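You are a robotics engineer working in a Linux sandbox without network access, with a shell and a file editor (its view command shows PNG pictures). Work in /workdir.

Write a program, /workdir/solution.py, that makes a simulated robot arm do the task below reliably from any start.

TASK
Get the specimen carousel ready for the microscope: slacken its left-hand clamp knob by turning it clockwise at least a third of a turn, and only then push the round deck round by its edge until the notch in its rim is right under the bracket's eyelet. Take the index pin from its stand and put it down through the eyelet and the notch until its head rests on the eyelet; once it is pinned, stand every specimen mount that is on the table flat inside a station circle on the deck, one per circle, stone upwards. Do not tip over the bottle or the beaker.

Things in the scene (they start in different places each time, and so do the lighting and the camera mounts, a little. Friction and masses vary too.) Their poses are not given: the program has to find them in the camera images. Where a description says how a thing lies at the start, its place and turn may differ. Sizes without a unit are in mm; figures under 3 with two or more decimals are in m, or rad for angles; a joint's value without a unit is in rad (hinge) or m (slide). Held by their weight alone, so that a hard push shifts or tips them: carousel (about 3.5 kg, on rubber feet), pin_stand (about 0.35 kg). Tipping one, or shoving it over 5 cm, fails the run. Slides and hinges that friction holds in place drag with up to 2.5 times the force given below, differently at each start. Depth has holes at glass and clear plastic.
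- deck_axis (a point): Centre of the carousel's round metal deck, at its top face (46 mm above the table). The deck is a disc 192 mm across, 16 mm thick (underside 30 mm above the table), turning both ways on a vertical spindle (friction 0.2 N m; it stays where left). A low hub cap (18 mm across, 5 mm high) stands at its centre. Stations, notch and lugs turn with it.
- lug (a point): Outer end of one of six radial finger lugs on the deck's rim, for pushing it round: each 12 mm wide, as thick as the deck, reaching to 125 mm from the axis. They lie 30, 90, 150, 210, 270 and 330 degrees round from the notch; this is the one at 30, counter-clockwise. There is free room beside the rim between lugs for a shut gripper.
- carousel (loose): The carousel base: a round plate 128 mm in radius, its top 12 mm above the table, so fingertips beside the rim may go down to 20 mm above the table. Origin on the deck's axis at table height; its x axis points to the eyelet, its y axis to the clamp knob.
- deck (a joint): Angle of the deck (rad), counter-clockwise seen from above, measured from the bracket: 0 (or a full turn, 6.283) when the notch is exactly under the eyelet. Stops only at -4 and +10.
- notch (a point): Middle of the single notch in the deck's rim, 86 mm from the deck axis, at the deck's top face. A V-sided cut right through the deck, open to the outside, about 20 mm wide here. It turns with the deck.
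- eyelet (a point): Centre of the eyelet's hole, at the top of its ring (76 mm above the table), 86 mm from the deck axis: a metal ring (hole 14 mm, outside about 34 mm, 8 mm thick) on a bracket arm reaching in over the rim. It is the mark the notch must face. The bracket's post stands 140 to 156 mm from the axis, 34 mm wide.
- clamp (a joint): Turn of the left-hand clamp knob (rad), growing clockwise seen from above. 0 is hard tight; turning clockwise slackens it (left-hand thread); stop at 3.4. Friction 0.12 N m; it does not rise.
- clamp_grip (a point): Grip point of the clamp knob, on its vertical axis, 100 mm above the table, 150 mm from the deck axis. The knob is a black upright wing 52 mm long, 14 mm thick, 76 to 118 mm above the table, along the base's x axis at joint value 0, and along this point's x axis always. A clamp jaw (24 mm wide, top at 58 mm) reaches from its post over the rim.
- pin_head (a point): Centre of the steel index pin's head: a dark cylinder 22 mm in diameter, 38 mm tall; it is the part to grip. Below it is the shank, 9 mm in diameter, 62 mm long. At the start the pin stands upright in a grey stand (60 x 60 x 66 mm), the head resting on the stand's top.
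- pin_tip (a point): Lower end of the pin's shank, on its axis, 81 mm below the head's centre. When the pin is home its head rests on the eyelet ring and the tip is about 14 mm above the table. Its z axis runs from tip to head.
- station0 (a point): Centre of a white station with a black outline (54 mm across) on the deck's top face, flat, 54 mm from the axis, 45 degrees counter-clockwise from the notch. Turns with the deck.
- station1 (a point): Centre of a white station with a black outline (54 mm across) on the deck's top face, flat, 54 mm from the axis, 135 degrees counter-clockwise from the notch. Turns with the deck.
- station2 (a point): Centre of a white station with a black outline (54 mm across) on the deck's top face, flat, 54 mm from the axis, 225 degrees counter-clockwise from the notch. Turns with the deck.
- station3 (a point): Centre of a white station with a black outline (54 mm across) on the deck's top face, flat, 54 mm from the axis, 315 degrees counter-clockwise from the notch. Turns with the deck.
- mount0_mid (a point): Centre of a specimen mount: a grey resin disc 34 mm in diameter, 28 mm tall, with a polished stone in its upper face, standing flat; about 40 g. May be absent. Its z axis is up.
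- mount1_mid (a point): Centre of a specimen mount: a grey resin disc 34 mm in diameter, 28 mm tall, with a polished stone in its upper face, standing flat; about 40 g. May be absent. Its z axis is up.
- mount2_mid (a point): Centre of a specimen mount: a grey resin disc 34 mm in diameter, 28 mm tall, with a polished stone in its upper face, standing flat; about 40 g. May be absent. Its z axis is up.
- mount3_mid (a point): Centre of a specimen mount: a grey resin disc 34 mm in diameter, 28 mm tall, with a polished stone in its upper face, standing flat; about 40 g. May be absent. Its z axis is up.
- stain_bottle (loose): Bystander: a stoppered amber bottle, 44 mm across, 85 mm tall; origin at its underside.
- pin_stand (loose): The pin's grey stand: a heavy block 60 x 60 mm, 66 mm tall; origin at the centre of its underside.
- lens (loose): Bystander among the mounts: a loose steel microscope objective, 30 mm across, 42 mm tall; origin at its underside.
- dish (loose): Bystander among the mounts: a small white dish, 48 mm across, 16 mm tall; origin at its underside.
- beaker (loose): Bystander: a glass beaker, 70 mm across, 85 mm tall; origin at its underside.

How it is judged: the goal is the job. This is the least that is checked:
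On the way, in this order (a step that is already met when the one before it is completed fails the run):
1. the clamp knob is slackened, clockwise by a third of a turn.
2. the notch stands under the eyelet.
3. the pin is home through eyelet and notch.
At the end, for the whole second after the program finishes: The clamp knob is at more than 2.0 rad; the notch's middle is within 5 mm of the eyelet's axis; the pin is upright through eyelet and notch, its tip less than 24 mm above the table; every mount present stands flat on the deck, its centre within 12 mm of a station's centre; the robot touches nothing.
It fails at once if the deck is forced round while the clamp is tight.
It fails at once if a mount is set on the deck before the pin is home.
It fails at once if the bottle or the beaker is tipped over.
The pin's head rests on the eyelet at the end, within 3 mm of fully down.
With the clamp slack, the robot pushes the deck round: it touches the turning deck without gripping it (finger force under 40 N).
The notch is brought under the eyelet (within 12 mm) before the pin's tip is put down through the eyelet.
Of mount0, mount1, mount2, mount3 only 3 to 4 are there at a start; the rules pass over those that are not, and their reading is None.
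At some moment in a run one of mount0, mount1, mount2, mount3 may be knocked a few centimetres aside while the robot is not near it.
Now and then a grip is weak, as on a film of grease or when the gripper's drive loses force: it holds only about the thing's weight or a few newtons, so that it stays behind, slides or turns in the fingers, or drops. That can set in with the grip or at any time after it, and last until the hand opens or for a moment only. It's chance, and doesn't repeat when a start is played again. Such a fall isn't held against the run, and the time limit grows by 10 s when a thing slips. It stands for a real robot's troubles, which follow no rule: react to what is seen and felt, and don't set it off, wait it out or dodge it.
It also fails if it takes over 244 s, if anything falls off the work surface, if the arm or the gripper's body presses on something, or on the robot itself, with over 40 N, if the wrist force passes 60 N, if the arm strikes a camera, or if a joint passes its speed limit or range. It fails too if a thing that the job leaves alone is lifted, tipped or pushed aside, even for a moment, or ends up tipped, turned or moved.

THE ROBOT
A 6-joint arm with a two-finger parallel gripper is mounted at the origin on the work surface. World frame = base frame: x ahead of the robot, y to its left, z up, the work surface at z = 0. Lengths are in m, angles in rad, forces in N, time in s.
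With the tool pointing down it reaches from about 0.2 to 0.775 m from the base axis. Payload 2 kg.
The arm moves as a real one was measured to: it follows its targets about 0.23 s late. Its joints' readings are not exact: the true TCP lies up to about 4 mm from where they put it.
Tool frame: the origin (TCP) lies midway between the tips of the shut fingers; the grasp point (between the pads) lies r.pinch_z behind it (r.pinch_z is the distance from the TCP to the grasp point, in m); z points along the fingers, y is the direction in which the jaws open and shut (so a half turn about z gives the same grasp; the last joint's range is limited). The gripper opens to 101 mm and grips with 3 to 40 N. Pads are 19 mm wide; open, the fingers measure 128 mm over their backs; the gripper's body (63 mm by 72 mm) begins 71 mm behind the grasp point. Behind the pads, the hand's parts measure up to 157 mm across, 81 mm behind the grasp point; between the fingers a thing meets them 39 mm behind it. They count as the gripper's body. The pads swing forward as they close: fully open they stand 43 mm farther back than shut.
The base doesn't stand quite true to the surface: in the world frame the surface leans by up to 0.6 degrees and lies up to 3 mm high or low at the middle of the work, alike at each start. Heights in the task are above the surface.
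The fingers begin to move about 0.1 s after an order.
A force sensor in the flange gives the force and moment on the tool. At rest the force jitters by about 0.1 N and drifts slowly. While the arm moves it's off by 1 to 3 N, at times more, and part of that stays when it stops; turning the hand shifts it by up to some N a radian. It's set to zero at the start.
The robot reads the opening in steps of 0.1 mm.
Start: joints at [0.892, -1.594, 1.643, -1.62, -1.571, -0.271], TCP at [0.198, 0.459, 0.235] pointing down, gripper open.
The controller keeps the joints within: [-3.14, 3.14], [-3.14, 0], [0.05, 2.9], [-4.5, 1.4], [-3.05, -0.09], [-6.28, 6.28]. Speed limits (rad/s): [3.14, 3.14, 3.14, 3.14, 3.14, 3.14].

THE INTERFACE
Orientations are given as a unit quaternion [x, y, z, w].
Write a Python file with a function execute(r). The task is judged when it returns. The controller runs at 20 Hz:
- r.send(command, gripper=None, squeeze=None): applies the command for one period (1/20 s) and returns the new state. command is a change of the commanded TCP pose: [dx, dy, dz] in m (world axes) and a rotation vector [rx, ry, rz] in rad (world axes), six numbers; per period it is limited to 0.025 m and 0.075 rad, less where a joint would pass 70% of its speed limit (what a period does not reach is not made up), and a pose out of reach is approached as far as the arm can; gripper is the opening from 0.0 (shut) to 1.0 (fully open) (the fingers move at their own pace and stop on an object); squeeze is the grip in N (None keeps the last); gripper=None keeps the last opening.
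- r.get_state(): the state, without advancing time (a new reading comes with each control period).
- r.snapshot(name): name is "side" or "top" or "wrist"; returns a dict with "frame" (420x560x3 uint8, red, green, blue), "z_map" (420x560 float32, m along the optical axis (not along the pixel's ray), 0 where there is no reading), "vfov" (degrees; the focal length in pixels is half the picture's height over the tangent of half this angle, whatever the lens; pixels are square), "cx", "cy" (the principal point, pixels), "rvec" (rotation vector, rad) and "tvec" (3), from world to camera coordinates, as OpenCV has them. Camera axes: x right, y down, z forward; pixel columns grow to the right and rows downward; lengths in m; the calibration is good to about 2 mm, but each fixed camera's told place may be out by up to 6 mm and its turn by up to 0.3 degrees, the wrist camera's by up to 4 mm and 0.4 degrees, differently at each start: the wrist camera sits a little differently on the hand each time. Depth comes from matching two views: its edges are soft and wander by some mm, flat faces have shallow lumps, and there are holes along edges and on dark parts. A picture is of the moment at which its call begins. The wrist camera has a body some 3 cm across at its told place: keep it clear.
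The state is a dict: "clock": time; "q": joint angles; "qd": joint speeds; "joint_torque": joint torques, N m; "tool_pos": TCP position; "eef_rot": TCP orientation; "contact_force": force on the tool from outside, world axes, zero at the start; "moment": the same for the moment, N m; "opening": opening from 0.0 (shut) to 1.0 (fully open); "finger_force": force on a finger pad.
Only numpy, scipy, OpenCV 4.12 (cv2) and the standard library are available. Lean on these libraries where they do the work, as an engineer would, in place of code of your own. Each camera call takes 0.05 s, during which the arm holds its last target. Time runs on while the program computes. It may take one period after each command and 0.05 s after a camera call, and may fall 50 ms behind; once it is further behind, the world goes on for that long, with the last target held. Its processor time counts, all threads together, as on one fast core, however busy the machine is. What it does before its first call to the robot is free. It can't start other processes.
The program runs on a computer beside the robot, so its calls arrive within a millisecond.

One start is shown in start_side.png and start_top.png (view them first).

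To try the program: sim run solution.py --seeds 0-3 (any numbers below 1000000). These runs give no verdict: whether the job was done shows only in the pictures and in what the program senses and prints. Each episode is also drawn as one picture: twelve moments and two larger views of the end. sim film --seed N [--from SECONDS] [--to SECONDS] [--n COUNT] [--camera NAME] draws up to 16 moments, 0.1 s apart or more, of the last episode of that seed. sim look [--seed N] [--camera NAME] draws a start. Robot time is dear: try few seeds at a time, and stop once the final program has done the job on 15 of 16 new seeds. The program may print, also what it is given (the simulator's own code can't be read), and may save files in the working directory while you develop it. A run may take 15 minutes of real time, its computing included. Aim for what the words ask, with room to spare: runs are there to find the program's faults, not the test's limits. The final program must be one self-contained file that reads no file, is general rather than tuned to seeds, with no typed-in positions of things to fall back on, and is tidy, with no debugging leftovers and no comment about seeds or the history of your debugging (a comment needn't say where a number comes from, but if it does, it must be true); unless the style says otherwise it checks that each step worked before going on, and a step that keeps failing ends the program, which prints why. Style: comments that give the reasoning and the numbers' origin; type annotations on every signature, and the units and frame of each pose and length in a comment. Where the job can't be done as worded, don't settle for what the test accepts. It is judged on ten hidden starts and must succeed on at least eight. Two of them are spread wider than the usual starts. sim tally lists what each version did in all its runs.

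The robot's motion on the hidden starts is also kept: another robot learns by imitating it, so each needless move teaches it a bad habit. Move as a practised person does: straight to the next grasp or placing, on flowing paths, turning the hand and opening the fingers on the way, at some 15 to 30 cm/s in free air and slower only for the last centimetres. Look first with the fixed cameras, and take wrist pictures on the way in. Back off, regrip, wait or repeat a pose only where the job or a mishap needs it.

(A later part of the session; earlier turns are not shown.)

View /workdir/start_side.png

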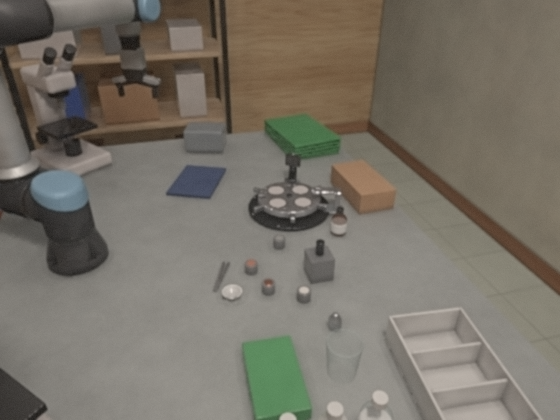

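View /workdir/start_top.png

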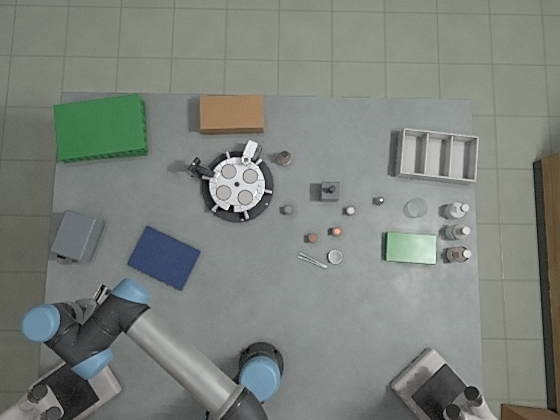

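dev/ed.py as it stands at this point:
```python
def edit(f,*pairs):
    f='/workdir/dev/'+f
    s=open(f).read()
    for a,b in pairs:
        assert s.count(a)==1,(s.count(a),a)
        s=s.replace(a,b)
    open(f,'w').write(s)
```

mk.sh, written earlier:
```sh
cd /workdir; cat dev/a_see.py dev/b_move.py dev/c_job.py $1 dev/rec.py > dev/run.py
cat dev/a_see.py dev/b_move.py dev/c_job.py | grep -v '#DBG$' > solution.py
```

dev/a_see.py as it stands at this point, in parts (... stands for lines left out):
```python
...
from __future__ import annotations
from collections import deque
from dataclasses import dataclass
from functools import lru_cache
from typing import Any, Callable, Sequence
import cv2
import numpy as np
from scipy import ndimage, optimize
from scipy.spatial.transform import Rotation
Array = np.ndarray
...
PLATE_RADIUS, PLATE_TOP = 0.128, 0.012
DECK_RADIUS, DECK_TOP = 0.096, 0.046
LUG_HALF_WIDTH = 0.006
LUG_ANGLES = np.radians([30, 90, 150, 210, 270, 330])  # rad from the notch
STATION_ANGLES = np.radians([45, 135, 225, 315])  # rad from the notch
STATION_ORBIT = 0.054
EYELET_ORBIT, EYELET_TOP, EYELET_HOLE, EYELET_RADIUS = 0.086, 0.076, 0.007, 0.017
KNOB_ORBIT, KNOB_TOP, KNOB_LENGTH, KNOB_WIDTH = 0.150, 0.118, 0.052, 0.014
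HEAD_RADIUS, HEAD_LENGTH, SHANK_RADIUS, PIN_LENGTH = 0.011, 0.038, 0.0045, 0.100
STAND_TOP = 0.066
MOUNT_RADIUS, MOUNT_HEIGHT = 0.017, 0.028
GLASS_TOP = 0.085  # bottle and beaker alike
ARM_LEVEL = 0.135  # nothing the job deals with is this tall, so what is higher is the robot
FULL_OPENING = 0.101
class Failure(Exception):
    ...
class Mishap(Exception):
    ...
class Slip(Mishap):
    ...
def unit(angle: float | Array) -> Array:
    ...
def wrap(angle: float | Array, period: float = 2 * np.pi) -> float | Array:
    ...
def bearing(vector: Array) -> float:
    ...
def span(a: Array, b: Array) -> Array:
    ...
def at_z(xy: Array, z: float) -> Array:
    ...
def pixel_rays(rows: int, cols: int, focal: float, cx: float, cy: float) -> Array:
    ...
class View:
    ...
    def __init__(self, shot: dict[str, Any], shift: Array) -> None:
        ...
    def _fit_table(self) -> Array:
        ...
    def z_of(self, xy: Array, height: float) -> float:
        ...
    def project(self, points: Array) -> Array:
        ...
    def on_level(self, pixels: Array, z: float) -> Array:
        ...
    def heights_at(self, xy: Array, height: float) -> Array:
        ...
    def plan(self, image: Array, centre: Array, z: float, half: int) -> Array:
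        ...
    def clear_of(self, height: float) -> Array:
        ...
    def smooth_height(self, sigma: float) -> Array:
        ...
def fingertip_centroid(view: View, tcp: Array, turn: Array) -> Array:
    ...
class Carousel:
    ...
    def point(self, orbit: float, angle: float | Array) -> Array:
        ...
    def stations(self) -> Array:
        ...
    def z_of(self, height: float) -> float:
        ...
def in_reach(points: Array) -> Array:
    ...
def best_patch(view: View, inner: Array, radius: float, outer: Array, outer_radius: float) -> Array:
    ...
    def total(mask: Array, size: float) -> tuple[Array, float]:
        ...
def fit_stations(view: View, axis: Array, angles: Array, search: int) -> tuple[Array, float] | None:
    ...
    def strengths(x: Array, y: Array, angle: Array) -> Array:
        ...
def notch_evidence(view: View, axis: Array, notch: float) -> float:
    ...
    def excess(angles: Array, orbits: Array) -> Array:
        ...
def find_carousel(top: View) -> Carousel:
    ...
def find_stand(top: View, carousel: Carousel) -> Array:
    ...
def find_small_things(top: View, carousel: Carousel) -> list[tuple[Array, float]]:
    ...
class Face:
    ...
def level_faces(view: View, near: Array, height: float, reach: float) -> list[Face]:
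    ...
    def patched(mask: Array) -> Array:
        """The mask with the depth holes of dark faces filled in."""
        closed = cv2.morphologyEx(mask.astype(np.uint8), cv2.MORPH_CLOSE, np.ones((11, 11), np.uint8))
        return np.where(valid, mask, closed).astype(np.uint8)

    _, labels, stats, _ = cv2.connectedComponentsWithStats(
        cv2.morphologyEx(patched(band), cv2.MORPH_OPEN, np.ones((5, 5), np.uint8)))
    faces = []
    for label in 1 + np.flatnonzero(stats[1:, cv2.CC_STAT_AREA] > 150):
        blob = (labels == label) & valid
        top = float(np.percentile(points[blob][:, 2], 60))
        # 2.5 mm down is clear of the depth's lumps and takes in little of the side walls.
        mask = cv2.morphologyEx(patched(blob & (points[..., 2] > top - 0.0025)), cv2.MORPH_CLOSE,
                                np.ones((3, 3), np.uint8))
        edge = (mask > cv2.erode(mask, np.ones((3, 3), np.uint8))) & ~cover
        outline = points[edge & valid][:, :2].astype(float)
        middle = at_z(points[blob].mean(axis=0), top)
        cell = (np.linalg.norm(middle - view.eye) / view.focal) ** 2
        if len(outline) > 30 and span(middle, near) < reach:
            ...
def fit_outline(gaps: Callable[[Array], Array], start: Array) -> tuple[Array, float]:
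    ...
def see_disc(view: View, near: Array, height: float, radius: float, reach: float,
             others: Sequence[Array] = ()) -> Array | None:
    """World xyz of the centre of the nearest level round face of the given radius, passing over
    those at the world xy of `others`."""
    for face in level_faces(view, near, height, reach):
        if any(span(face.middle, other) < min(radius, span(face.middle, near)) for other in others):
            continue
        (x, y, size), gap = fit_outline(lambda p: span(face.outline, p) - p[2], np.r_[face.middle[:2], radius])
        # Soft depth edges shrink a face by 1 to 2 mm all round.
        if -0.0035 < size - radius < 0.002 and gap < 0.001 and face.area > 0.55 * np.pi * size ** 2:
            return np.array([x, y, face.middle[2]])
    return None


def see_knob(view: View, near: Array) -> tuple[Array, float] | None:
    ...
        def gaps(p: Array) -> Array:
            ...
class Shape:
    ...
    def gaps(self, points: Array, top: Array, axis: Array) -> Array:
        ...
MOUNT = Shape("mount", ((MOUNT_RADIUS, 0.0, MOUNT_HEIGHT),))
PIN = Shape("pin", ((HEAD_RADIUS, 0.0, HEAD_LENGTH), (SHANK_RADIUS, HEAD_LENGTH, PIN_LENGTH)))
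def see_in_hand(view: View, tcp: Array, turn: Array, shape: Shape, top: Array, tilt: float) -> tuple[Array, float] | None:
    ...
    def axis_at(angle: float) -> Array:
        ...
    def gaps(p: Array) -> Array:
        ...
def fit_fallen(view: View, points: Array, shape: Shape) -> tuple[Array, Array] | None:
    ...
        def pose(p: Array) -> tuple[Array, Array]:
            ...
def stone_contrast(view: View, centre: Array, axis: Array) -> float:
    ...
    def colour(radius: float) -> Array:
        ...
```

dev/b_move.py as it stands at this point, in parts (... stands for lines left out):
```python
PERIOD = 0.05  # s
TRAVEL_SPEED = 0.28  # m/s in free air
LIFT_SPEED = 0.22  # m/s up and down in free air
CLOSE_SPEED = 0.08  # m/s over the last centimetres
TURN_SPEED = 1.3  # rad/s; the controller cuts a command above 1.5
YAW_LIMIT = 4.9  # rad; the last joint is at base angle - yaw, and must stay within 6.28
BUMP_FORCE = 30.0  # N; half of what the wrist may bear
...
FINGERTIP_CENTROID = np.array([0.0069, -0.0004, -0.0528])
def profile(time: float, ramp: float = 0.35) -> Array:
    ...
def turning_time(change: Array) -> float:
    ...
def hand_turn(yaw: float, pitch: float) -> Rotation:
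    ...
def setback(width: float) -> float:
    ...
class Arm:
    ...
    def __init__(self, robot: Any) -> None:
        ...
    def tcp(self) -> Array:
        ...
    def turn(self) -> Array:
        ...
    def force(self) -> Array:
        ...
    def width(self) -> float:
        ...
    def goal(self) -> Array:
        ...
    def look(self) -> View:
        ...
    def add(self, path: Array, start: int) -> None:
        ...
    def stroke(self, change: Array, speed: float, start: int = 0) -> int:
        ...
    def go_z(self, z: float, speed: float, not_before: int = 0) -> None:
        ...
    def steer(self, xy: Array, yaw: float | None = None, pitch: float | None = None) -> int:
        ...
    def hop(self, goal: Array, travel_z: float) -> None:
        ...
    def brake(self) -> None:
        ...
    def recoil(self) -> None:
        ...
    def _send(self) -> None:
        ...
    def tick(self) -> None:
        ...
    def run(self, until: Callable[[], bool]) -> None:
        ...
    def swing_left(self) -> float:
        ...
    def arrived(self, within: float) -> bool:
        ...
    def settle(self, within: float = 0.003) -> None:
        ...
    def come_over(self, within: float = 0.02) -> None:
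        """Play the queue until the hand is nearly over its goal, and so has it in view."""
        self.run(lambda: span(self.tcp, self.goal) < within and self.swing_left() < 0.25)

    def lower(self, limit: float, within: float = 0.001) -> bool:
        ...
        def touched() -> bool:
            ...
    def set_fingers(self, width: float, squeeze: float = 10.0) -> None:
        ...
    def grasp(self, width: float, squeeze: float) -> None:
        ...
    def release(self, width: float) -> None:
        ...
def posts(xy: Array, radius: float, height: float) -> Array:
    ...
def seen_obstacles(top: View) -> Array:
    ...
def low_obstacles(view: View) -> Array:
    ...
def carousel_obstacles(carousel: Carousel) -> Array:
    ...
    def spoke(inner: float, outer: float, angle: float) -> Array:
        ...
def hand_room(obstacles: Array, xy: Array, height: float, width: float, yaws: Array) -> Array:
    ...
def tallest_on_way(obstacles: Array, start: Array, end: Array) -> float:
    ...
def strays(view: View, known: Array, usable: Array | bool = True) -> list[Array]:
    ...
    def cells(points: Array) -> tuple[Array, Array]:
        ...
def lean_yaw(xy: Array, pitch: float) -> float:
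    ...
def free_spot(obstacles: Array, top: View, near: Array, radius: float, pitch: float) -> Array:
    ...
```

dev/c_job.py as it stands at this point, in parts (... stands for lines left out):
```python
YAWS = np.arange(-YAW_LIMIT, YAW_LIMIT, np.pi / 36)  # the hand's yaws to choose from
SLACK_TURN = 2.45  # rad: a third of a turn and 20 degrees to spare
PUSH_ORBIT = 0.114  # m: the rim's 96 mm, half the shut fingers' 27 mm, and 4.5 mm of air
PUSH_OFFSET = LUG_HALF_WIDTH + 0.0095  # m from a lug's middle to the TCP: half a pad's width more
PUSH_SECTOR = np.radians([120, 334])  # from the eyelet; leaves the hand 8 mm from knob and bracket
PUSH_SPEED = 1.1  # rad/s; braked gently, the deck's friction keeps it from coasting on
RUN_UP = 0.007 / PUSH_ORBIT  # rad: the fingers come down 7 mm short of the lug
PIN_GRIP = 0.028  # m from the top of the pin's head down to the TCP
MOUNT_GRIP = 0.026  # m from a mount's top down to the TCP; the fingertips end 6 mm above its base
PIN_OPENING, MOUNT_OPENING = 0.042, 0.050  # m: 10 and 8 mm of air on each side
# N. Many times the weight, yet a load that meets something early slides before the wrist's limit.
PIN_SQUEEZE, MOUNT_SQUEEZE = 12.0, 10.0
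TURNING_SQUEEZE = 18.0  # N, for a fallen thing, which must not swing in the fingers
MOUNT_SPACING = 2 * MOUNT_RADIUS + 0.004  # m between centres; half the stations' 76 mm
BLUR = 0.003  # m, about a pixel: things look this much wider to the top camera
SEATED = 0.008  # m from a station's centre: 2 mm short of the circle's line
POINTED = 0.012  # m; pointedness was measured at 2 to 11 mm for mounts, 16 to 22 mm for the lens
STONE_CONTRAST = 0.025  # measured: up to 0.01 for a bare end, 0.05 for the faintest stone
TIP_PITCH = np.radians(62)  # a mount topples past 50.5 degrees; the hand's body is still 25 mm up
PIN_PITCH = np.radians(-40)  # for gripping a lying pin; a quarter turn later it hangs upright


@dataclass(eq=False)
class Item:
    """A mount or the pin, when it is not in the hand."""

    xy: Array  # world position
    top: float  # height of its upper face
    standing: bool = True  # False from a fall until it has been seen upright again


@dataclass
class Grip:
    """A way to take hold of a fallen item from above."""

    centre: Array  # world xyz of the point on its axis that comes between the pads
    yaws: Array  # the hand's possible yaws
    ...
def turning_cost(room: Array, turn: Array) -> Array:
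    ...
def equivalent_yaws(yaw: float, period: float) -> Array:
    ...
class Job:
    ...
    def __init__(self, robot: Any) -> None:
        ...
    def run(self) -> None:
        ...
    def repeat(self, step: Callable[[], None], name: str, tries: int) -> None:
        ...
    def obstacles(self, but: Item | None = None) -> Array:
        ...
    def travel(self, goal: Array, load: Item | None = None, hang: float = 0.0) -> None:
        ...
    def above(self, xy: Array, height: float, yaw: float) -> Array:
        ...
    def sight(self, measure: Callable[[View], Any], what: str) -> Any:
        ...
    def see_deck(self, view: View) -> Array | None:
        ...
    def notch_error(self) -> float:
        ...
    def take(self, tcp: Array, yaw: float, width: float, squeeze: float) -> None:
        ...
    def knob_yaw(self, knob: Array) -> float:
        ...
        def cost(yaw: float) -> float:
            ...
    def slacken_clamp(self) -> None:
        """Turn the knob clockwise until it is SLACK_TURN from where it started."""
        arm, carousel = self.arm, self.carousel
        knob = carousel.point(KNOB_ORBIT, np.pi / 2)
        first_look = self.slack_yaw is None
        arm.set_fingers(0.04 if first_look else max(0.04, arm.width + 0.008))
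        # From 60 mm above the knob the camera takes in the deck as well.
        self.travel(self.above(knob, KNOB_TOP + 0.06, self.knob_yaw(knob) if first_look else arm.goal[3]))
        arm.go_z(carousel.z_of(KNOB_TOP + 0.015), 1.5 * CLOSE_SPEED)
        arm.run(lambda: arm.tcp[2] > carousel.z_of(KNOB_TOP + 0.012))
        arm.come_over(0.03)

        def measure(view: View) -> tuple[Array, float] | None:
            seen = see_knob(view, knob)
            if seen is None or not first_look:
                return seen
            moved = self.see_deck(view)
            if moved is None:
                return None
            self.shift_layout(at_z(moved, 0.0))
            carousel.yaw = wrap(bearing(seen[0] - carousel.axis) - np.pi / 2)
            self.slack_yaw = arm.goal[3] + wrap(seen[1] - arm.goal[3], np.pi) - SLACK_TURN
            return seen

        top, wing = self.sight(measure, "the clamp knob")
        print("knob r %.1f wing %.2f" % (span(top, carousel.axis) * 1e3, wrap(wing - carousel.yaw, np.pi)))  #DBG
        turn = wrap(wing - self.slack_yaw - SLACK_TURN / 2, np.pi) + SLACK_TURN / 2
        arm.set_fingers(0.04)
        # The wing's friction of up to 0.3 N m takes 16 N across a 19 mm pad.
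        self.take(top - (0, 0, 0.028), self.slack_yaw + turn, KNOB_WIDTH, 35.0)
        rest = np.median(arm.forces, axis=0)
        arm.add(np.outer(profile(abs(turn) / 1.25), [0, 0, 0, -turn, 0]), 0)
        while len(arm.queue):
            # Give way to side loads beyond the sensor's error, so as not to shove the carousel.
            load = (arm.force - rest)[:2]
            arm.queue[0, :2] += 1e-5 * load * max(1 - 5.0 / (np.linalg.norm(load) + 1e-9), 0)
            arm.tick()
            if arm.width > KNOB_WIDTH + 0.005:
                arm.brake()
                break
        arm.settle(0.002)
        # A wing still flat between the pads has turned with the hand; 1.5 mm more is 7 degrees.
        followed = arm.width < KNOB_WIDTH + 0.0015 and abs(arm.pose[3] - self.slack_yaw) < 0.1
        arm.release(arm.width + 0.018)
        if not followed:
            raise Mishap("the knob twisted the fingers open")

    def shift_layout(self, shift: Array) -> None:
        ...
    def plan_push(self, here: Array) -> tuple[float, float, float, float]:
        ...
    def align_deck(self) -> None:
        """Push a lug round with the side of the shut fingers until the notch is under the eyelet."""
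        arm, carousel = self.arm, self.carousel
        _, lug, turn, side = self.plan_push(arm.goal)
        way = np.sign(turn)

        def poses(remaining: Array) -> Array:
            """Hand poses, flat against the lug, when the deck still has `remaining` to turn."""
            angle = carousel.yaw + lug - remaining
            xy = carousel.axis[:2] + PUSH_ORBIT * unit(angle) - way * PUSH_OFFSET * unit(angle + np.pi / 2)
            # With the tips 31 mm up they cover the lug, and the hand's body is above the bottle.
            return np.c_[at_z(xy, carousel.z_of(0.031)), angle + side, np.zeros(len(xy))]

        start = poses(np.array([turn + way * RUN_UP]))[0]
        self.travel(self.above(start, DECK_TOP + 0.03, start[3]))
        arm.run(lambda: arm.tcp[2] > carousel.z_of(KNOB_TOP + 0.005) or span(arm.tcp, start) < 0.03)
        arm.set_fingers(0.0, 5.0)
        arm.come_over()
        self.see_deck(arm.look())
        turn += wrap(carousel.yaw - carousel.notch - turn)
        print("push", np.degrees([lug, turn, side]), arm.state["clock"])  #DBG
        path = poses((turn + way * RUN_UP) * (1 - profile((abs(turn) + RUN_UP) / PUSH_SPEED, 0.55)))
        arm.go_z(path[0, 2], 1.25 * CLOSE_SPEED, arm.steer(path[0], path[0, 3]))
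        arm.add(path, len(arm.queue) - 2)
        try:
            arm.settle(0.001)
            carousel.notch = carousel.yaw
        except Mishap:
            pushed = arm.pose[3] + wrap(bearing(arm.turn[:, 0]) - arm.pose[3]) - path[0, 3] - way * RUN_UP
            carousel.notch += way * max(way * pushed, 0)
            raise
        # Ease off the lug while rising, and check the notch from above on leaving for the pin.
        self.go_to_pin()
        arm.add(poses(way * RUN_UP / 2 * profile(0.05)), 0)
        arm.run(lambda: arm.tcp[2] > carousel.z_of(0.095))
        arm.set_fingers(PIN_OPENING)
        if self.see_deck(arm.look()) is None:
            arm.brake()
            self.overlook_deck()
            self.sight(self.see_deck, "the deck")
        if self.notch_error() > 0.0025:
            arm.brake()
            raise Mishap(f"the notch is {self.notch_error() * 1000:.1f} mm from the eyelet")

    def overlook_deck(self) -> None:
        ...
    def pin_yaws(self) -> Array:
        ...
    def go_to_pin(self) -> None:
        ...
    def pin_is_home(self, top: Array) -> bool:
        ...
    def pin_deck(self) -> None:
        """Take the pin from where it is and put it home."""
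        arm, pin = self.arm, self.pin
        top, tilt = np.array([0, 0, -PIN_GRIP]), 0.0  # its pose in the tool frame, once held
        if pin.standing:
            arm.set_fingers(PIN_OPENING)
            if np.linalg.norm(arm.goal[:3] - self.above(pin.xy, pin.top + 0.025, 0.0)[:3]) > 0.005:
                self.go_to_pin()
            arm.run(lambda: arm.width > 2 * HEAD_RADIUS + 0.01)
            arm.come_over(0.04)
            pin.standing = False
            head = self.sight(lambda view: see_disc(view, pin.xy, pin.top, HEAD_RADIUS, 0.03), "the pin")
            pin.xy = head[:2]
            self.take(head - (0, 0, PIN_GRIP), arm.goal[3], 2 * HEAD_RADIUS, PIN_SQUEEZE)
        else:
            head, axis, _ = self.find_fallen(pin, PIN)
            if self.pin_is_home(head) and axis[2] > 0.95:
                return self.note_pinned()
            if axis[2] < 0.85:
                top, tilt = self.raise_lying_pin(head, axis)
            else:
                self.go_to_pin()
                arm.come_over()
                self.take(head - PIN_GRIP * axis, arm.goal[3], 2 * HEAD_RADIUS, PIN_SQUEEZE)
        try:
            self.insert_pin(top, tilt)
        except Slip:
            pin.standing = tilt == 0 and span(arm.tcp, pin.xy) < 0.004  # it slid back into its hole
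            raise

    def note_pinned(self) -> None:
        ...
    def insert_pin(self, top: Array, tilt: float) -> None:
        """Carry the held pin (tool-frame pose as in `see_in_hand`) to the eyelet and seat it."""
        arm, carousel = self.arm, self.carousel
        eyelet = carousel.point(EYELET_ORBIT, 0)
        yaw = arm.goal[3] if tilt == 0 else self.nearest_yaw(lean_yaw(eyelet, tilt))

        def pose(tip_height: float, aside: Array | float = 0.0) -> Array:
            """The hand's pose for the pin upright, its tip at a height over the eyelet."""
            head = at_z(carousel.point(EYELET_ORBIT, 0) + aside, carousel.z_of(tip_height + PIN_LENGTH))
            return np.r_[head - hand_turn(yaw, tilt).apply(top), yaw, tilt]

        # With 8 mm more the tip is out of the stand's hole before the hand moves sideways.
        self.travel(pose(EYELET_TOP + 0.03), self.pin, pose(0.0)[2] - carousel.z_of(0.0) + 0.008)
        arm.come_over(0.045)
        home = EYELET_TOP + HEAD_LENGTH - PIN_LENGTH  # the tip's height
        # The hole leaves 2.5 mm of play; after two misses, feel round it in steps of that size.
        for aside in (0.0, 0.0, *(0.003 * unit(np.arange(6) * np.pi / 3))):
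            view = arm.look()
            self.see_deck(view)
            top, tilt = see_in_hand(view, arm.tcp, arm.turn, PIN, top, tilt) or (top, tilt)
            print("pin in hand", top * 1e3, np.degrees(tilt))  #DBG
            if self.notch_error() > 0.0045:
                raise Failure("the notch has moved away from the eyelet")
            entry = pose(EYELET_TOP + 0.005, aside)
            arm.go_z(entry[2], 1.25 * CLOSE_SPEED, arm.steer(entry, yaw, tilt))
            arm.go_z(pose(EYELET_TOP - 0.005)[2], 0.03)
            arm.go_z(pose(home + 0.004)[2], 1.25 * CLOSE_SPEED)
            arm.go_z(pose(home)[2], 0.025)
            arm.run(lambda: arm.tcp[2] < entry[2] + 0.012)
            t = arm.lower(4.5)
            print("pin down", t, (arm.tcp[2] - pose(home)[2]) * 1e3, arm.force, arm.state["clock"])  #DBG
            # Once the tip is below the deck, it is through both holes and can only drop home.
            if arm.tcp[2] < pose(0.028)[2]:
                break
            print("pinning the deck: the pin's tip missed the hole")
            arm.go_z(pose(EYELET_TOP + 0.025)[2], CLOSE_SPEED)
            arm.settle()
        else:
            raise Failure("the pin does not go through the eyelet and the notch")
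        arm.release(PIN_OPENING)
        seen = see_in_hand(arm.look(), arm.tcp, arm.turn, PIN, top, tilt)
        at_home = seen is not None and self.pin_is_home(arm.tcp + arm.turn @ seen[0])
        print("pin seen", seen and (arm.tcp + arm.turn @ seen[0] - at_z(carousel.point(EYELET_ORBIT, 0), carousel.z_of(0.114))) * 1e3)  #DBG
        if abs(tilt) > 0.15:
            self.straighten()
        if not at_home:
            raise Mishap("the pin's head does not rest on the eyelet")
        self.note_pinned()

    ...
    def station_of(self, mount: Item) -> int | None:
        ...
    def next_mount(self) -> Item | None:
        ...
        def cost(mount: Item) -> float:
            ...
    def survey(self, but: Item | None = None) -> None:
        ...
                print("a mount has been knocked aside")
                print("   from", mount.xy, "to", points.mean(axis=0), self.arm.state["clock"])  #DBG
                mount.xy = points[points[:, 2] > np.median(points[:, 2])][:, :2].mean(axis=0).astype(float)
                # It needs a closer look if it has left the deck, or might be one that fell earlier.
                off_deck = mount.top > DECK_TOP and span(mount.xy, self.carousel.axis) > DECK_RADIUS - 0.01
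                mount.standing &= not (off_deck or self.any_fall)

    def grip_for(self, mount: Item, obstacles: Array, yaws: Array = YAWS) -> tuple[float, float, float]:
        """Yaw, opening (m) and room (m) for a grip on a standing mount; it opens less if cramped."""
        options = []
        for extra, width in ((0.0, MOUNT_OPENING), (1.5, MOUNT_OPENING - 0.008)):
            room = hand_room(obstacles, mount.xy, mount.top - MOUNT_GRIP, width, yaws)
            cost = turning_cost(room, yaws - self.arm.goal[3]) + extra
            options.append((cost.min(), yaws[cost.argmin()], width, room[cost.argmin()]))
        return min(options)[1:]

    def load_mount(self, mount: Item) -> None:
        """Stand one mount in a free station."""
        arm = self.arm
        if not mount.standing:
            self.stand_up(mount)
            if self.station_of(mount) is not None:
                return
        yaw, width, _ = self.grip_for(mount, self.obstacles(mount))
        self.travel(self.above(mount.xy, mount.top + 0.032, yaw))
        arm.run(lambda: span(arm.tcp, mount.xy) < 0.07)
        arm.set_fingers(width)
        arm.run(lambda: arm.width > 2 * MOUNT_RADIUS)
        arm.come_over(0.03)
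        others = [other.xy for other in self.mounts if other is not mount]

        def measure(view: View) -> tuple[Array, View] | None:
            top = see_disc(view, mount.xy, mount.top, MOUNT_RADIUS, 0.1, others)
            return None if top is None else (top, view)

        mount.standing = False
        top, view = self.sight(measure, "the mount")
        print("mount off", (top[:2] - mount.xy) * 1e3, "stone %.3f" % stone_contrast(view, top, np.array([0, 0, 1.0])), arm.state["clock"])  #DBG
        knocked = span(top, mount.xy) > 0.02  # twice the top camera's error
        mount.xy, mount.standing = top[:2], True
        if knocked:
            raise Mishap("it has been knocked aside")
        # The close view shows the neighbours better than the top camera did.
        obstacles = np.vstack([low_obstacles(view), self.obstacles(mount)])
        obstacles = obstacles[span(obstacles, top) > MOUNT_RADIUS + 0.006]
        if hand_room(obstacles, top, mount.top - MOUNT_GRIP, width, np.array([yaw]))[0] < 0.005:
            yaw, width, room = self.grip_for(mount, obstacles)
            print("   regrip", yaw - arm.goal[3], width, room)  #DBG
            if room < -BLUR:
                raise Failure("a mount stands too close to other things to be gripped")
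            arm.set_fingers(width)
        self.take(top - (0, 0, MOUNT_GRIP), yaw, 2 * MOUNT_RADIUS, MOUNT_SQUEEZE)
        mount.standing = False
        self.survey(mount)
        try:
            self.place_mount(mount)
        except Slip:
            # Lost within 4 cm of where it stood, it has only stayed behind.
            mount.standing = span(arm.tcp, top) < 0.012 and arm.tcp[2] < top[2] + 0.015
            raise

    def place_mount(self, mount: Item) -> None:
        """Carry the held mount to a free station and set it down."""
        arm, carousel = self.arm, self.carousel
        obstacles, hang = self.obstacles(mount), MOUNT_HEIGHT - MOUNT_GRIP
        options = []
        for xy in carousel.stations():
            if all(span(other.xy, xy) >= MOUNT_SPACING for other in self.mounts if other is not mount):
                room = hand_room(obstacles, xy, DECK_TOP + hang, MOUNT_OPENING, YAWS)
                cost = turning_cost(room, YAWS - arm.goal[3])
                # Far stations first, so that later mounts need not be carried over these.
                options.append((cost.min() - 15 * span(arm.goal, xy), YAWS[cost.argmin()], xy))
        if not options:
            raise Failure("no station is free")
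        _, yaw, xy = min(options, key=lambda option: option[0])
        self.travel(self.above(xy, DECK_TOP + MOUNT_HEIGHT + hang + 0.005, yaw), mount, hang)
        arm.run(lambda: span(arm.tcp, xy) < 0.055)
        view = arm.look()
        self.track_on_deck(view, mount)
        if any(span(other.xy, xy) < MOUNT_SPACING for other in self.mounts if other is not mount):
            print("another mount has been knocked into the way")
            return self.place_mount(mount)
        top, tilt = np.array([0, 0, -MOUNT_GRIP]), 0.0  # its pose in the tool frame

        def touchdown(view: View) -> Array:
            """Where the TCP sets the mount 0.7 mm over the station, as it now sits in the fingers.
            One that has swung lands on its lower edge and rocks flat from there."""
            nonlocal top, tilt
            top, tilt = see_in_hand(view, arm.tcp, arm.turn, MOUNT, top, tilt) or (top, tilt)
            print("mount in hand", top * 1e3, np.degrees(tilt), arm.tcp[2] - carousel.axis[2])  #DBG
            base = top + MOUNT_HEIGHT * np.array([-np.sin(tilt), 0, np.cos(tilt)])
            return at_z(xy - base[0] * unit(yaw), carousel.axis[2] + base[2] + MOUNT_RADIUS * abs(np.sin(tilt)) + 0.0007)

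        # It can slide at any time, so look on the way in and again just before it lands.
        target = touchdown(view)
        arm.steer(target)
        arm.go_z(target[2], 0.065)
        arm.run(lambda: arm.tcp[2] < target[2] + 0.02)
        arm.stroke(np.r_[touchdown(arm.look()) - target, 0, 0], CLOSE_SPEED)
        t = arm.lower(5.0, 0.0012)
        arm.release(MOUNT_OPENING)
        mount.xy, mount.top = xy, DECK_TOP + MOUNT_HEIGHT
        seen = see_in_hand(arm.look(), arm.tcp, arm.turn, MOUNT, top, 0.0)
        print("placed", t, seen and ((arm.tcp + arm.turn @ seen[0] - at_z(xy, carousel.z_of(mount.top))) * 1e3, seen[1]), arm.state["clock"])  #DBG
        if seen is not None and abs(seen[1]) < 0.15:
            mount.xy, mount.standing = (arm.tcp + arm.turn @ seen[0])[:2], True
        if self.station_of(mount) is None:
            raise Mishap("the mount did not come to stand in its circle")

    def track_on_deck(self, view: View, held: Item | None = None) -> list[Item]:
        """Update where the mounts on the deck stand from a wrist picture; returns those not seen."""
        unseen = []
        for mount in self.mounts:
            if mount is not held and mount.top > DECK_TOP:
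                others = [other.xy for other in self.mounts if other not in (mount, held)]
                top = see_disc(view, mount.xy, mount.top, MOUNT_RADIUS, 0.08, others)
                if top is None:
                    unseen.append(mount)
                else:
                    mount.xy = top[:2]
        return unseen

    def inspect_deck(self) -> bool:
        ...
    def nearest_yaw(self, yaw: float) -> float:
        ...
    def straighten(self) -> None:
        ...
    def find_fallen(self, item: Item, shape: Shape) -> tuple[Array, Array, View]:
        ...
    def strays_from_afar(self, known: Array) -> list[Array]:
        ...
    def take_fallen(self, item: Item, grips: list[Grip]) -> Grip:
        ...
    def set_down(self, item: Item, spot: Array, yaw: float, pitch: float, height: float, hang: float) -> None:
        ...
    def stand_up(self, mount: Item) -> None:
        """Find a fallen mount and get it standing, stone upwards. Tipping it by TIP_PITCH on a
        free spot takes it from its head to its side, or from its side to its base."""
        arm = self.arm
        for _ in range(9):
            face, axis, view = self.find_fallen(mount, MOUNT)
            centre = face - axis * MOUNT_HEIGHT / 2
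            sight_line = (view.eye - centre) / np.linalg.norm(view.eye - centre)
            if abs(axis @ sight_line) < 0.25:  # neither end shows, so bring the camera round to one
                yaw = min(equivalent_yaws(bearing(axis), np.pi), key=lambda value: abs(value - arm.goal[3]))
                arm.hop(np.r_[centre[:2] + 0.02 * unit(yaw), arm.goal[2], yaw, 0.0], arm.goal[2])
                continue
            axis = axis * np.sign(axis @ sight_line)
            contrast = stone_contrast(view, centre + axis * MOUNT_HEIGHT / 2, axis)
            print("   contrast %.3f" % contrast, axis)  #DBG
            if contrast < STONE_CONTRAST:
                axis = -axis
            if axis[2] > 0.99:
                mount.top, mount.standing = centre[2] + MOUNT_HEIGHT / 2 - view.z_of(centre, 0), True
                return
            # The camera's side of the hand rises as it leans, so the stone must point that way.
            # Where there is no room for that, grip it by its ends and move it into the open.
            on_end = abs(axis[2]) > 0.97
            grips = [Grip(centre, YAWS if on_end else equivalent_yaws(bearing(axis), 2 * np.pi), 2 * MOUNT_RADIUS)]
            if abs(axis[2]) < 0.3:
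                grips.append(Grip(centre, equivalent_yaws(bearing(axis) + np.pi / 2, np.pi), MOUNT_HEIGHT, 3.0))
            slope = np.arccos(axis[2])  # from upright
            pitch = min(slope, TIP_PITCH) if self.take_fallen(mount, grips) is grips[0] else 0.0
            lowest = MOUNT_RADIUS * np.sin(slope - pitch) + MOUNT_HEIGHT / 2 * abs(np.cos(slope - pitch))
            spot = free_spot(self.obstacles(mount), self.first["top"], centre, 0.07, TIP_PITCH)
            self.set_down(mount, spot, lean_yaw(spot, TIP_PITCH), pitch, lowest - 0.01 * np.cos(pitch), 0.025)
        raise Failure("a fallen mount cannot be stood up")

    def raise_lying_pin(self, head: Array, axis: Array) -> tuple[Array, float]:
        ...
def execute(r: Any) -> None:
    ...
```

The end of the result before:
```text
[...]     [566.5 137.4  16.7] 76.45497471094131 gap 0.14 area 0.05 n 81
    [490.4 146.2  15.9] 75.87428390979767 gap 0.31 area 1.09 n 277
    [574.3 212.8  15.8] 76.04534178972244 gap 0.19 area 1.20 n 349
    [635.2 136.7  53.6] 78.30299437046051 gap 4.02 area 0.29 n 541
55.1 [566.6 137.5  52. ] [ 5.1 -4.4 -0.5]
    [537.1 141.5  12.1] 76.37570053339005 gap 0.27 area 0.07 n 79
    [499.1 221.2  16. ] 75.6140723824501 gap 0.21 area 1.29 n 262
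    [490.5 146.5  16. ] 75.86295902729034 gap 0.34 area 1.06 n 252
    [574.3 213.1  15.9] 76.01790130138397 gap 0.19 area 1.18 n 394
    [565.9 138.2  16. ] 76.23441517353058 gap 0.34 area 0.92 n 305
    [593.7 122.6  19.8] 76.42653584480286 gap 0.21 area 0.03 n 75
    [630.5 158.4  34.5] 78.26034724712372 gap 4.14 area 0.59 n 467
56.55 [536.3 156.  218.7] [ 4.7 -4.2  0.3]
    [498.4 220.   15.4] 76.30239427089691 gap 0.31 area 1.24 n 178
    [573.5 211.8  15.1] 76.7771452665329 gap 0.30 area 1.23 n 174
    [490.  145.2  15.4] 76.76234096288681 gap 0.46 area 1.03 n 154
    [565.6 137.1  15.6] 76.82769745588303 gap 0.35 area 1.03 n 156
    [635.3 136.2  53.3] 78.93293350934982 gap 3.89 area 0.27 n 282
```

```bash
cd /workdir; python3 - <<'E'
import sys; sys.path.insert(0,'dev')
from ed import edit
edit('a_see.py',('''        if any(span(face.middle, other) < min(radius, span(face.middle, near)) for other in others):
            continue
''',''),('''        # Soft depth edges shrink a face by 1 to 2 mm all round.
''','''        centre = np.array([x, y, face.middle[2]])
        if any(span(centre, other) < min(radius, span(centre, near)) for other in others):
            continue
        # Soft depth edges shrink a face by 1 to 2 mm all round.
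'''),("            return np.array([x, y, face.middle[2]])\n","            return centre\n"),
("        cell = (np.linalg.norm(middle - view.eye) / view.focal) ** 2\n","        cell = ((middle - view.eye) @ view.turn[2]) ** 3 / (view.eye[2] - top) / view.focal ** 2  # m2 a pixel\n"))
edit('b_move.py',('''        """Play the queue until the hand is nearly over its goal, and so has it in view."""
        self.run(lambda: span(self.tcp, self.goal) < within and self.swing_left() < 0.25)
''','''        """Play the queue until the hand is over its goal to within a distance (m), which puts the
        goal in view. The turn still to come counts as an arc at 0.1 m."""
        self.run(lambda: span(self.tcp, self.goal) < within and 0.1 * self.swing_left() < within)
'''))
edit('c_job.py',
("SEATED = ","SHARP = 0.005  # m short of a goal; the hand is then slow enough for pictures without blur\nSEATED = "),
('''        def measure(view: View) -> tuple[Array, float] | None:
            seen = see_knob(view, knob)
            if seen is None or not first_look:
                return seen
            moved = self.see_deck(view)
            if moved is None:
                return None
            self.shift_layout(at_z(moved, 0.0))
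            carousel.yaw = wrap(bearing(seen[0] - carousel.axis) - np.pi / 2)
            self.slack_yaw = arm.goal[3] + wrap(seen[1] - arm.goal[3], np.pi) - SLACK_TURN
            return seen

        top, wing = self.sight(measure, "the clamp knob")
''','''        def measure(view: View) -> tuple[Array, float] | None:
            """The knob's top and angle; with the deck in view, the carousel's exact pose too."""
            seen = see_knob(view, knob)
            moved = self.see_deck(view) if seen else None
            if moved is not None:
                self.shift_layout(at_z(moved, 0.0))
                carousel.yaw = wrap(bearing(seen[0] - carousel.axis) - np.pi / 2)
            return seen

        # A first picture, at speed, is good for steering; a sharp one follows on the way down.
        top, wing = self.sight(measure, "the clamp knob")
        arm.steer(top, arm.goal[3] + wrap(wing - arm.goal[3], np.pi))
        arm.come_over(SHARP)
        top, wing = measure(arm.look()) or (top, wing)
        if first_look:
            self.slack_yaw = arm.goal[3] + wrap(wing - arm.goal[3], np.pi) - SLACK_TURN
'''),
("        arm.come_over(0.03)\n\n        def measure(view: View) -> tuple[Array, float]","        arm.come_over(0.045)\n\n        def measure(view: View) -> tuple[Array, float]"),
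('''        self.travel(self.above(start, DECK_TOP + 0.03, start[3]))
''','''        self.travel(self.above(start, DECK_TOP + 0.025, start[3]))
        arm.go_z(start[2], 1.25 * CLOSE_SPEED)
'''),('''        arm.come_over()
        self.see_deck(arm.look())
        turn +=''','''        arm.come_over(1.5 * SHARP)
        self.see_deck(arm.look())
        turn +='''),
('''        arm.go_z(path[0, 2], 1.25 * CLOSE_SPEED, arm.steer(path[0], path[0, 3]))
''','''        arm.stroke(path[0] - arm.goal, CLOSE_SPEED)
'''),
('''            view = arm.look()
            self.see_deck(view)
            top, tilt = see_in_hand(view, arm.tcp, arm.turn, PIN, top, tilt) or (top, tilt)
''','''            # First see whether the pin has slid; then, on the way down, take the exact bearings.
            top, tilt = see_in_hand(arm.look(), arm.tcp, arm.turn, PIN, top, tilt) or (top, tilt)
            near = pose(EYELET_TOP + 0.012, aside)
            arm.go_z(near[2], CLOSE_SPEED, arm.steer(near, yaw, tilt))
            arm.come_over(SHARP)
            view = arm.look()
            self.see_deck(view)
            top, tilt = see_in_hand(view, arm.tcp, arm.turn, PIN, top, tilt) or (top, tilt)
'''),
('''            entry = pose(EYELET_TOP + 0.005, aside)
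            arm.go_z(entry[2], 1.25 * CLOSE_SPEED, arm.steer(entry, yaw, tilt))
            arm.go_z(pose(EYELET_TOP - 0.005)[2], 0.03)
''','''            entry = pose(EYELET_TOP - 0.004, aside)
            arm.go_z(entry[2], 0.035, arm.steer(entry, yaw, tilt))
'''),("            arm.run(lambda: arm.tcp[2] < entry[2] + 0.012)\n",""),
('''        others = [other.xy for other in self.mounts if other is not mount]

        def measure(view: View) -> tuple[Array, View] | None:
            top = see_disc(view, mount.xy, mount.top, MOUNT_RADIUS, 0.1, others)
''','''
        def measure(view: View) -> tuple[Array, View] | None:
            top = self.see_mount(view, mount)
'''),
('''                others = [other.xy for other in self.mounts if other not in (mount, held)]
                top = see_disc(view, mount.xy, mount.top, MOUNT_RADIUS, 0.08, others)
''','''                top = self.see_mount(view, mount)
'''),
('''    def grip_for(''','''    def see_mount(self, view: View, mount: Item) -> Array | None:
        """World xyz of a standing mount's top in a wrist picture, up to a knock's distance (75 mm
        at most, as observed) from where it was. The eyelet looks much like a mount on the deck."""
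        others = [other.xy for other in (self.pin, *self.mounts) if other is not mount]
        return see_disc(view, mount.xy, mount.top, MOUNT_RADIUS, 0.09, others)

    def grip_for('''),
('''    standing: bool = True  # False from a fall until it has been seen upright again
''','''    standing: bool = True  # False from a fall until it has been seen upright again
    stone: float = np.inf  # a mount's stone_contrast when first picked up
'''),
("STONE_CONTRAST = 0.025  # measured: up to 0.01 for a bare end, 0.05 for the faintest stone","BARE_CONTRAST = (0.01, 0.025)  # a bare end was measured at up to the first; most stones far above both"),
('''        mount.xy, mount.standing = top[:2], True
        if knocked:''','''        mount.xy, mount.standing = top[:2], True
        mount.stone = min(mount.stone, stone_contrast(view, top, np.array([0.0, 0.0, 1.0])))
        if knocked:'''),
("            if contrast < STONE_CONTRAST:","            if contrast < np.clip(mount.stone / 2, *BARE_CONTRAST):"),
("when first picked up","when it was picked up"))
E
sh dev/mk.sh; sim run dev/run.py --seeds 15-22 | grep -v "mount in hand\|placed False"
```

```text
seed 15: ran (50.32 s, 0.17 s of it while the program computed)
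  peaks (forces smoothed over 0.04 s; joint_speed as a share of its limit): {'wrist_N': 9.46, 'joint_speed': 0.5}
  printed:
       deck moved [ 3.75   -2.      2.1568] notch -162.54 1.8167
       deck moved [-0.5    1.25  -0.013] notch -161.86 2.2167
    knob r 148.7 wing -0.04
       deck moved [ 1.5    -2.25    1.2365] notch -162.35 7.6167
    push [ 330.      162.3524 -270.    ] 7.6167
       deck moved [-1.5    -0.5    -0.8073] notch 0.29 12.4167
       deck moved [ 1.5    -0.5    -0.0836] notch 0.29 17.0167
    pin in hand [ -0.321    0.     -27.0255] -0.07844935665112286
    pin down False 0.8497166810070289 [-1.437   0.0664  0.1214] 18.8667
    pin seen [ 0.169  -0.6412  0.1138]
    mount off [ 1.8394 -3.355 ] stone 0.289 20.6167
    mount off [-0.0836 -2.7664] stone 0.496 26.7667
    a mount has been knocked aside
       from [ 0.5724 -0.3048] to [ 0.6327 -0.3412  0.0209] 31.7167
    mount off [ 3.127  -2.1716] stone 0.783 34.2167
    mount off [ 2.4953 -4.8651] stone 0.000 41.8167
    final [np.float64(1.9), np.float64(0.8), np.float64(1.5), np.float64(1.5)]
    Done: clamp slack, deck pinned, every mount in a station.
    /workdir/data/r_16935214312.pkl end 48.9167
seed 16: ran (59.29 s, 0.14 s of it while the program computed)
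  peaks (forces smoothed over 0.04 s; joint_speed as a share of its limit): {'wrist_N': 7.83, 'joint_speed': 0.45}
  printed:
       deck moved [4.25   8.     5.0934] notch -150.22 1.925
       deck moved [ 0.      0.     -0.1528] notch -150.58 2.325
    knob r 150.1 wing -0.01
       deck moved [ 1.75   -1.      0.2959] notch -150.60 7.775
    push [ 330.      150.5953 -270.    ] 7.775
       deck moved [-0.5     0.5    -0.8261] notch 0.29 12.475
    pinning the deck: the load slipped out of the fingers
       at 15.825 [ 0.6405 -0.1225  0.112 ]
    pinning the deck: the load slipped out of the fingers
       at 18.375 [ 0.6401 -0.1232  0.1119]
       deck moved [-0.5     0.25    0.0082] notch 0.00 22.725
    pin in hand [  0.4846   0.     -27.3431] 0.3945639301742128
    pin down False 0.8435499562291504 [ 1.4478  0.6618 -0.0828] 24.625
    pin seen [ 0.1624 -0.4374  0.533 ]
    mount off [1.399  1.8988] stone 0.579 26.775
    mount off [4.1506 0.3794] stone 0.193 34.175
    mount off [ 1.7954 -1.8772] stone 0.355 42.775
    mount off [0.156  0.4709] stone 0.077 50.775
    final [np.float64(0.6), np.float64(1.6), np.float64(0.4), np.float64(1.2)]
    Done: clamp slack, deck pinned, every mount in a station.
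    /workdir/data/r_16935236358.pkl end 57.925
seed 17: ran (86.89 s, 0.64 s of it while the program computed)
  peaks (forces smoothed over 0.04 s; joint_speed as a share of its limit): {'wrist_N': 11.45, 'joint_speed': 0.39}
  printed:
       deck moved [ 9.5    -6.5     3.1924] notch 110.18 1.9083
       deck moved [-0.25    0.5    -0.0711] notch 109.68 2.4083
    knob r 150.9 wing -0.10
       deck moved [ 1.75    0.     -0.2098] notch 109.97 8.1083
    push [ 210.    -109.973 -450.   ] 8.1083
       deck moved [ 0.25   -1.25    1.1015] notch -0.86 12.2083
       deck moved [-0.75    1.75   -1.7386] notch -1.15 17.8083
    pin in hand [  0.1627   0.     -27.5715] 0.06762802631959519
    pin down True 0.9687076304141784 [-1.9412 -0.8519  5.9807] 19.8083
    pin seen [ 0.4729 -1.3651  0.8459]
    mount off [ 0.4526 -1.2819] stone 0.376 21.5083
    mount off [0.5011 0.3849] stone 0.350 27.9083
    mount off [ 3.7545 -0.3689] stone 0.168 35.6583
       regrip -0.17453292519943275 0.05 0.006833183478909249
    mount off [-0.2345 -0.8178] stone 0.552 43.2583
    a mount has been knocked aside
       from [0.5095 0.1166] to [0.3748 0.1531 0.0233] 44.8583
    loading a mount: the load slipped out of the fingers
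       at 45.4083 [ 0.5973 -0.3103  0.0306]
    mount off [-0.0586  0.1134] stone 0.555 45.7583
    a mount has been knocked aside
       from [0.3748 0.153 ] to [0.3747 0.1529 0.0215] 47.4083
       fallen [0.3798 0.1533 0.0266] 1739 (array([0.3796, 0.1518, 0.0289]), array([-0.0274, -0.0272,  0.9993])) 53.3583
       contrast 0.000 [-0.0274 -0.0272  0.9993]
       take 0.01372602864245602 -3.852802448803404 0.05 [0.38   0.1522 0.0051] 0.034
    loading a mount: the load slipped out of the fingers
       at 56.6583 [0.3796 0.1522 0.038 ]
       fallen [0.3793 0.1539 0.0267] 1753 (array([0.3805, 0.1526, 0.0291]), array([-0.0094, -0.0321,  0.9994])) 57.7583
       contrast 0.008 [-0.0094 -0.0321  0.9994]
       take 0.013026899278085228 -3.852802448803404 0.05 [0.3806 0.153  0.0053] 0.034
       fallen [0.358  0.1341 0.0293] 2027 (array([0.3557, 0.1187, 0.0187]), array([-0.141 , -0.9899, -0.0121])) 68.2167
       fallen [0.3579 0.1342 0.0292] 2008 (array([0.3598, 0.1464, 0.0186]), array([ 0.139 ,  0.9902, -0.015 ])) 68.3333
       fallen [0.3579 0.135  0.0287] 1791 (array([0.3596, 0.1467, 0.0188]), array([0.1399, 0.99  , 0.0167])) 69.15
       fallen [0.3581 0.1351 0.0288] 1791 (array([0.3558, 0.119 , 0.0186]), array([-0.1324, -0.9912, -0.0074])) 69.2583
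       contrast 0.106 [0.1324 0.9912 0.0074]
       take 0.02 -4.8451917839291045 0.05 [0.3577 0.1329 0.0089] 0.034
       fallen [0.3599 0.1415 0.0274] 1933 (array([0.3596, 0.141 , 0.0293]), array([-0.011 , -0.0027,  0.9999])) 78.875
       contrast 0.199 [-0.011  -0.0027  0.9999]
    mount off [-0.0949 -0.0378] stone 0.199 78.9917
    final [np.float64(0.6), np.float64(1.6), np.float64(0.3), np.float64(1.5)]
    Done: clamp slack, deck pinned, every mount in a station.
    /workdir/data/r_16935183650.pkl end 85.4417
seed 18: ran (52.06 s, 0.06 s of it while the program computed)
  peaks (forces smoothed over 0.04 s; joint_speed as a share of its limit): {'wrist_N': 6.97, 'joint_speed': 0.42}
  printed:
       deck moved [ 1.     -2.      5.6856] notch -65.22 1.7
       deck moved [-1.      0.25   -0.1275] notch -65.47 2.25
    knob r 149.9 wing -0.15
       deck moved [ 1.     -1.25    0.4745] notch -64.79 7.45
    push [ 210.       64.7888 -270.    ] 7.45
       deck moved [2.25   0.25   0.3368] notch -0.29 10.75
       deck moved [-0.75  0.75 -0.88] notch -0.29 16.45
    pin in hand [  0.0789   0.     -23.3504] 0.1607198557530706
    pin down False 0.8400588420114652 [ 2.8812 -2.2868 -0.4909] 18.3
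    pin seen [0.3319 0.8171 0.003 ]
    a mount has been knocked aside
       from [ 0.5598 -0.1983] to [ 0.5377 -0.2372  0.0168] 18.45
    mount off [1.8265 0.6627] stone 0.084 20.2
    mount off [ 1.5252 -1.0536] stone 0.415 27.05
    mount off [ 1.7441 -4.5201] stone 0.486 35.25
    mount off [ 1.4261 -2.7446] stone 0.324 43.35
    final [np.float64(0.6), np.float64(1.5), np.float64(1.6), np.float64(0.8)]
    Done: clamp slack, deck pinned, every mount in a station.
    /workdir/data/r_16935735054.pkl end 50.7
seed 19: ran (48.98 s, 0.12 s of it while the program computed)
  peaks (forces smoothed over 0.04 s; joint_speed as a share of its limit): {'wrist_N': 7.11, 'joint_speed': 0.5}
  printed:
       deck moved [ 4.     -5.5     2.0602] notch 133.25 2.0667
       deck moved [-6.5     0.5     0.1049] notch 131.59 2.7167
    knob r 149.0 wing -0.18
       deck moved [ 4.75   -1.5     0.1129] notch 133.40 8.6167
    push [ 150.     -133.3953 -270.    ] 8.6167
       deck moved [-0.75   -0.75    0.5386] notch -0.57 13.1167
       deck moved [-0.75    2.     -0.4215] notch -0.57 18.7167
    pin in hand [ -0.1878   0.     -27.1958] 0.1051256571727243
    pin down False 0.8342022931565468 [-0.6694 -0.8567 -1.0812] 20.5667
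    pin seen [ 0.3403  0.5463 -0.0596]
    a mount has been knocked aside
       from [ 0.4809 -0.381 ] to [ 0.4515 -0.395   0.0192] 20.7167
    mount off [-0.9831 -1.1803] stone 0.570 22.7667
    mount off [ 1.9555 -7.2894] stone 0.136 30.9667
    mount off [ 2.1673 -6.8004] stone 0.237 39.8167
       regrip -0.08726646259971793 0.05 0.003166508785090273
    final [np.float64(1.0), np.float64(0.6), np.float64(1.0)]
    Done: clamp slack, deck pinned, every mount in a station.
    /workdir/data/r_17003881210.pkl end 47.6167
seed 20: ran (49.47 s, 0.12 s of it while the program computed)
  peaks (forces smoothed over 0.04 s; joint_speed as a share of its limit): {'wrist_N': 10.57, 'joint_speed': 0.5}
  printed:
       deck moved [ 6.      8.     -4.1956] notch 156.46 2.0167
       deck moved [ 0.      0.     -0.3794] notch 157.14 2.4667
    knob r 150.1 wing -0.04
       deck moved [-0.75  -0.25  -0.292] notch 157.32 8.3667
    push [ 150.     -157.3212 -270.    ] 8.3667
       deck moved [1.25   0.5    1.0431] notch 0.00 13.1167
       deck moved [ 0.5     0.5    -1.5745] notch 0.29 19.0667
    pin in hand [  0.0293   0.     -27.3417] 0.06436838922695272
    pin down False 0.8551790363734435 [ 1.4896 -7.4179 -0.4328] 20.9667
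    pin seen [0.3704 0.6199 0.4946]
    mount off [-0.8372 -3.8317] stone 0.402 23.4167
    mount off [-5.0873 -3.5518] stone 0.331 31.4167
    mount off [-1.2793 -2.4138] stone 0.155 40.7167
    final [np.float64(0.8), np.float64(0.2), np.float64(1.2)]
    Done: clamp slack, deck pinned, every mount in a station.
    /workdir/data/r_17010920190.pkl end 48.1167
seed 21: ran (65.72 s, 0.17 s of it while the program computed)
  peaks (forces smoothed over 0.04 s; joint_speed as a share of its limit): {'wrist_N': 7.87, 'joint_speed': 0.48}
  printed:
       deck moved [-4.     -6.25   -3.5471] notch -148.55 1.8833
       deck moved [0.     0.     0.1205] notch -148.30 2.5833
    knob r 149.3 wing -0.25
       deck moved [ 0.25   -0.75    1.7206] notch -148.33 8.3833
    push [330.     148.3333 -90.    ] 8.3833
       deck moved [ 0.5    -0.5    -0.4527] notch 0.29 13.0333
       deck moved [-0.25    0.5    -0.1896] notch 0.29 18.1333
    pin in hand [  0.1677   0.     -27.6717] 0.24889337352355562
    pin down False 0.8586690832346755 [-1.3633 -0.853  -0.398 ] 20.0333
    pin seen [ 0.3427  0.2395 -0.1335]
    mount off [ 2.0937 -0.3905] stone 0.268 21.9333
    mount off [ 3.007  -2.5655] stone 0.200 28.8833
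    loading a mount: the load slipped out of the fingers
       at 31.1333 [ 0.443  -0.0758  0.0379]
    mount off [ 0.2179 -0.347 ] stone 0.150 31.5333
    mount off [ 0.6673 -3.335 ] stone 0.533 39.7333
    a mount has been knocked aside
       from [0.4918 0.2739] to [0.5268 0.2569 0.0744] 41.4333
    loading a mount: the load slipped out of the fingers
       at 42.0333 [ 0.4054 -0.2907  0.0378]
    mount off [ 0.0578 -0.1754] stone 0.397 42.4333
    mount off [4.0485 2.3582] stone 0.143 49.2333
       regrip -0.17453292519943187 0.05 0.0014562473880595124
    mount off [2.9752 0.0682] stone 0.503 56.3333
       regrip -0.26179938779914913 0.05 0.0076047469523111005
    final [np.float64(1.4), np.float64(0.8), np.float64(1.1), np.float64(1.3)]
    Done: clamp slack, deck pinned, every mount in a station.
    /workdir/data/r_17022184733.pkl end 64.3333
seed 22: ran (54.08 s, 0.13 s of it while the program computed)
  peaks (forces smoothed over 0.04 s; joint_speed as a share of its limit): {'wrist_N': 9.48, 'joint_speed': 0.5}
  printed:
       deck moved [ 3.5     3.5    -3.7886] notch 169.47 2.0667
       deck moved [0.    0.    0.144] notch 169.35 2.7667
    knob r 150.0 wing -0.26
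       deck moved [0.5    0.5    0.3793] notch 169.88 8.0167
    push [330.     190.1185 -90.    ] 8.0167
       deck moved [-0.5    -1.5    -0.4624] notch 0.86 13.3167
       deck moved [0.5  0.5  0.03] notch 0.86 17.5167
    pin in hand [ -0.0519   0.     -27.4092] 0.2527940056344204
    pin down False 0.8570127854177212 [ 1.7466  1.0328 -0.7341] 19.4167
    pin seen [0.2905 0.329  0.2693]
    mount off [ 2.4627 -5.2711] stone 0.443 21.2667
    loading a mount: the load slipped out of the fingers
       at 23.5667 [ 0.44   -0.1036  0.0376]
    mount off [-0.0466 -0.3024] stone 0.355 23.9667
    mount off [ 1.5442 -4.6114] stone 0.334 31.2167
    mount off [ 4.2936 -0.2431] stone 0.183 38.4167
    mount off [ 2.0429 -2.078 ] stone 0.321 45.5667
    final [np.float64(1.5), np.float64(0.3), np.float64(0.6), np.float64(0.6)]
    Done: clamp slack, deck pinned, every mount in a station.
    /workdir/data/r_17052426515.pkl end 52.7167
seed 15 drawn, picture: /workdir/pics/film_74_15.png
seed 16 drawn, picture: /workdir/pics/film_74_16.png
seed 17 drawn, picture: /workdir/pics/film_74_17.png
seed 18 drawn, picture: /workdir/pics/film_74_18.png
seed 19 drawn, picture: /workdir/pics/film_74_19.png
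seed 20 drawn, picture: /workdir/pics/film_74_20.png
seed 21 drawn, picture: /workdir/pics/film_74_21.png
seed 22 drawn, picture: /workdir/pics/film_74_22.png
8 run
```

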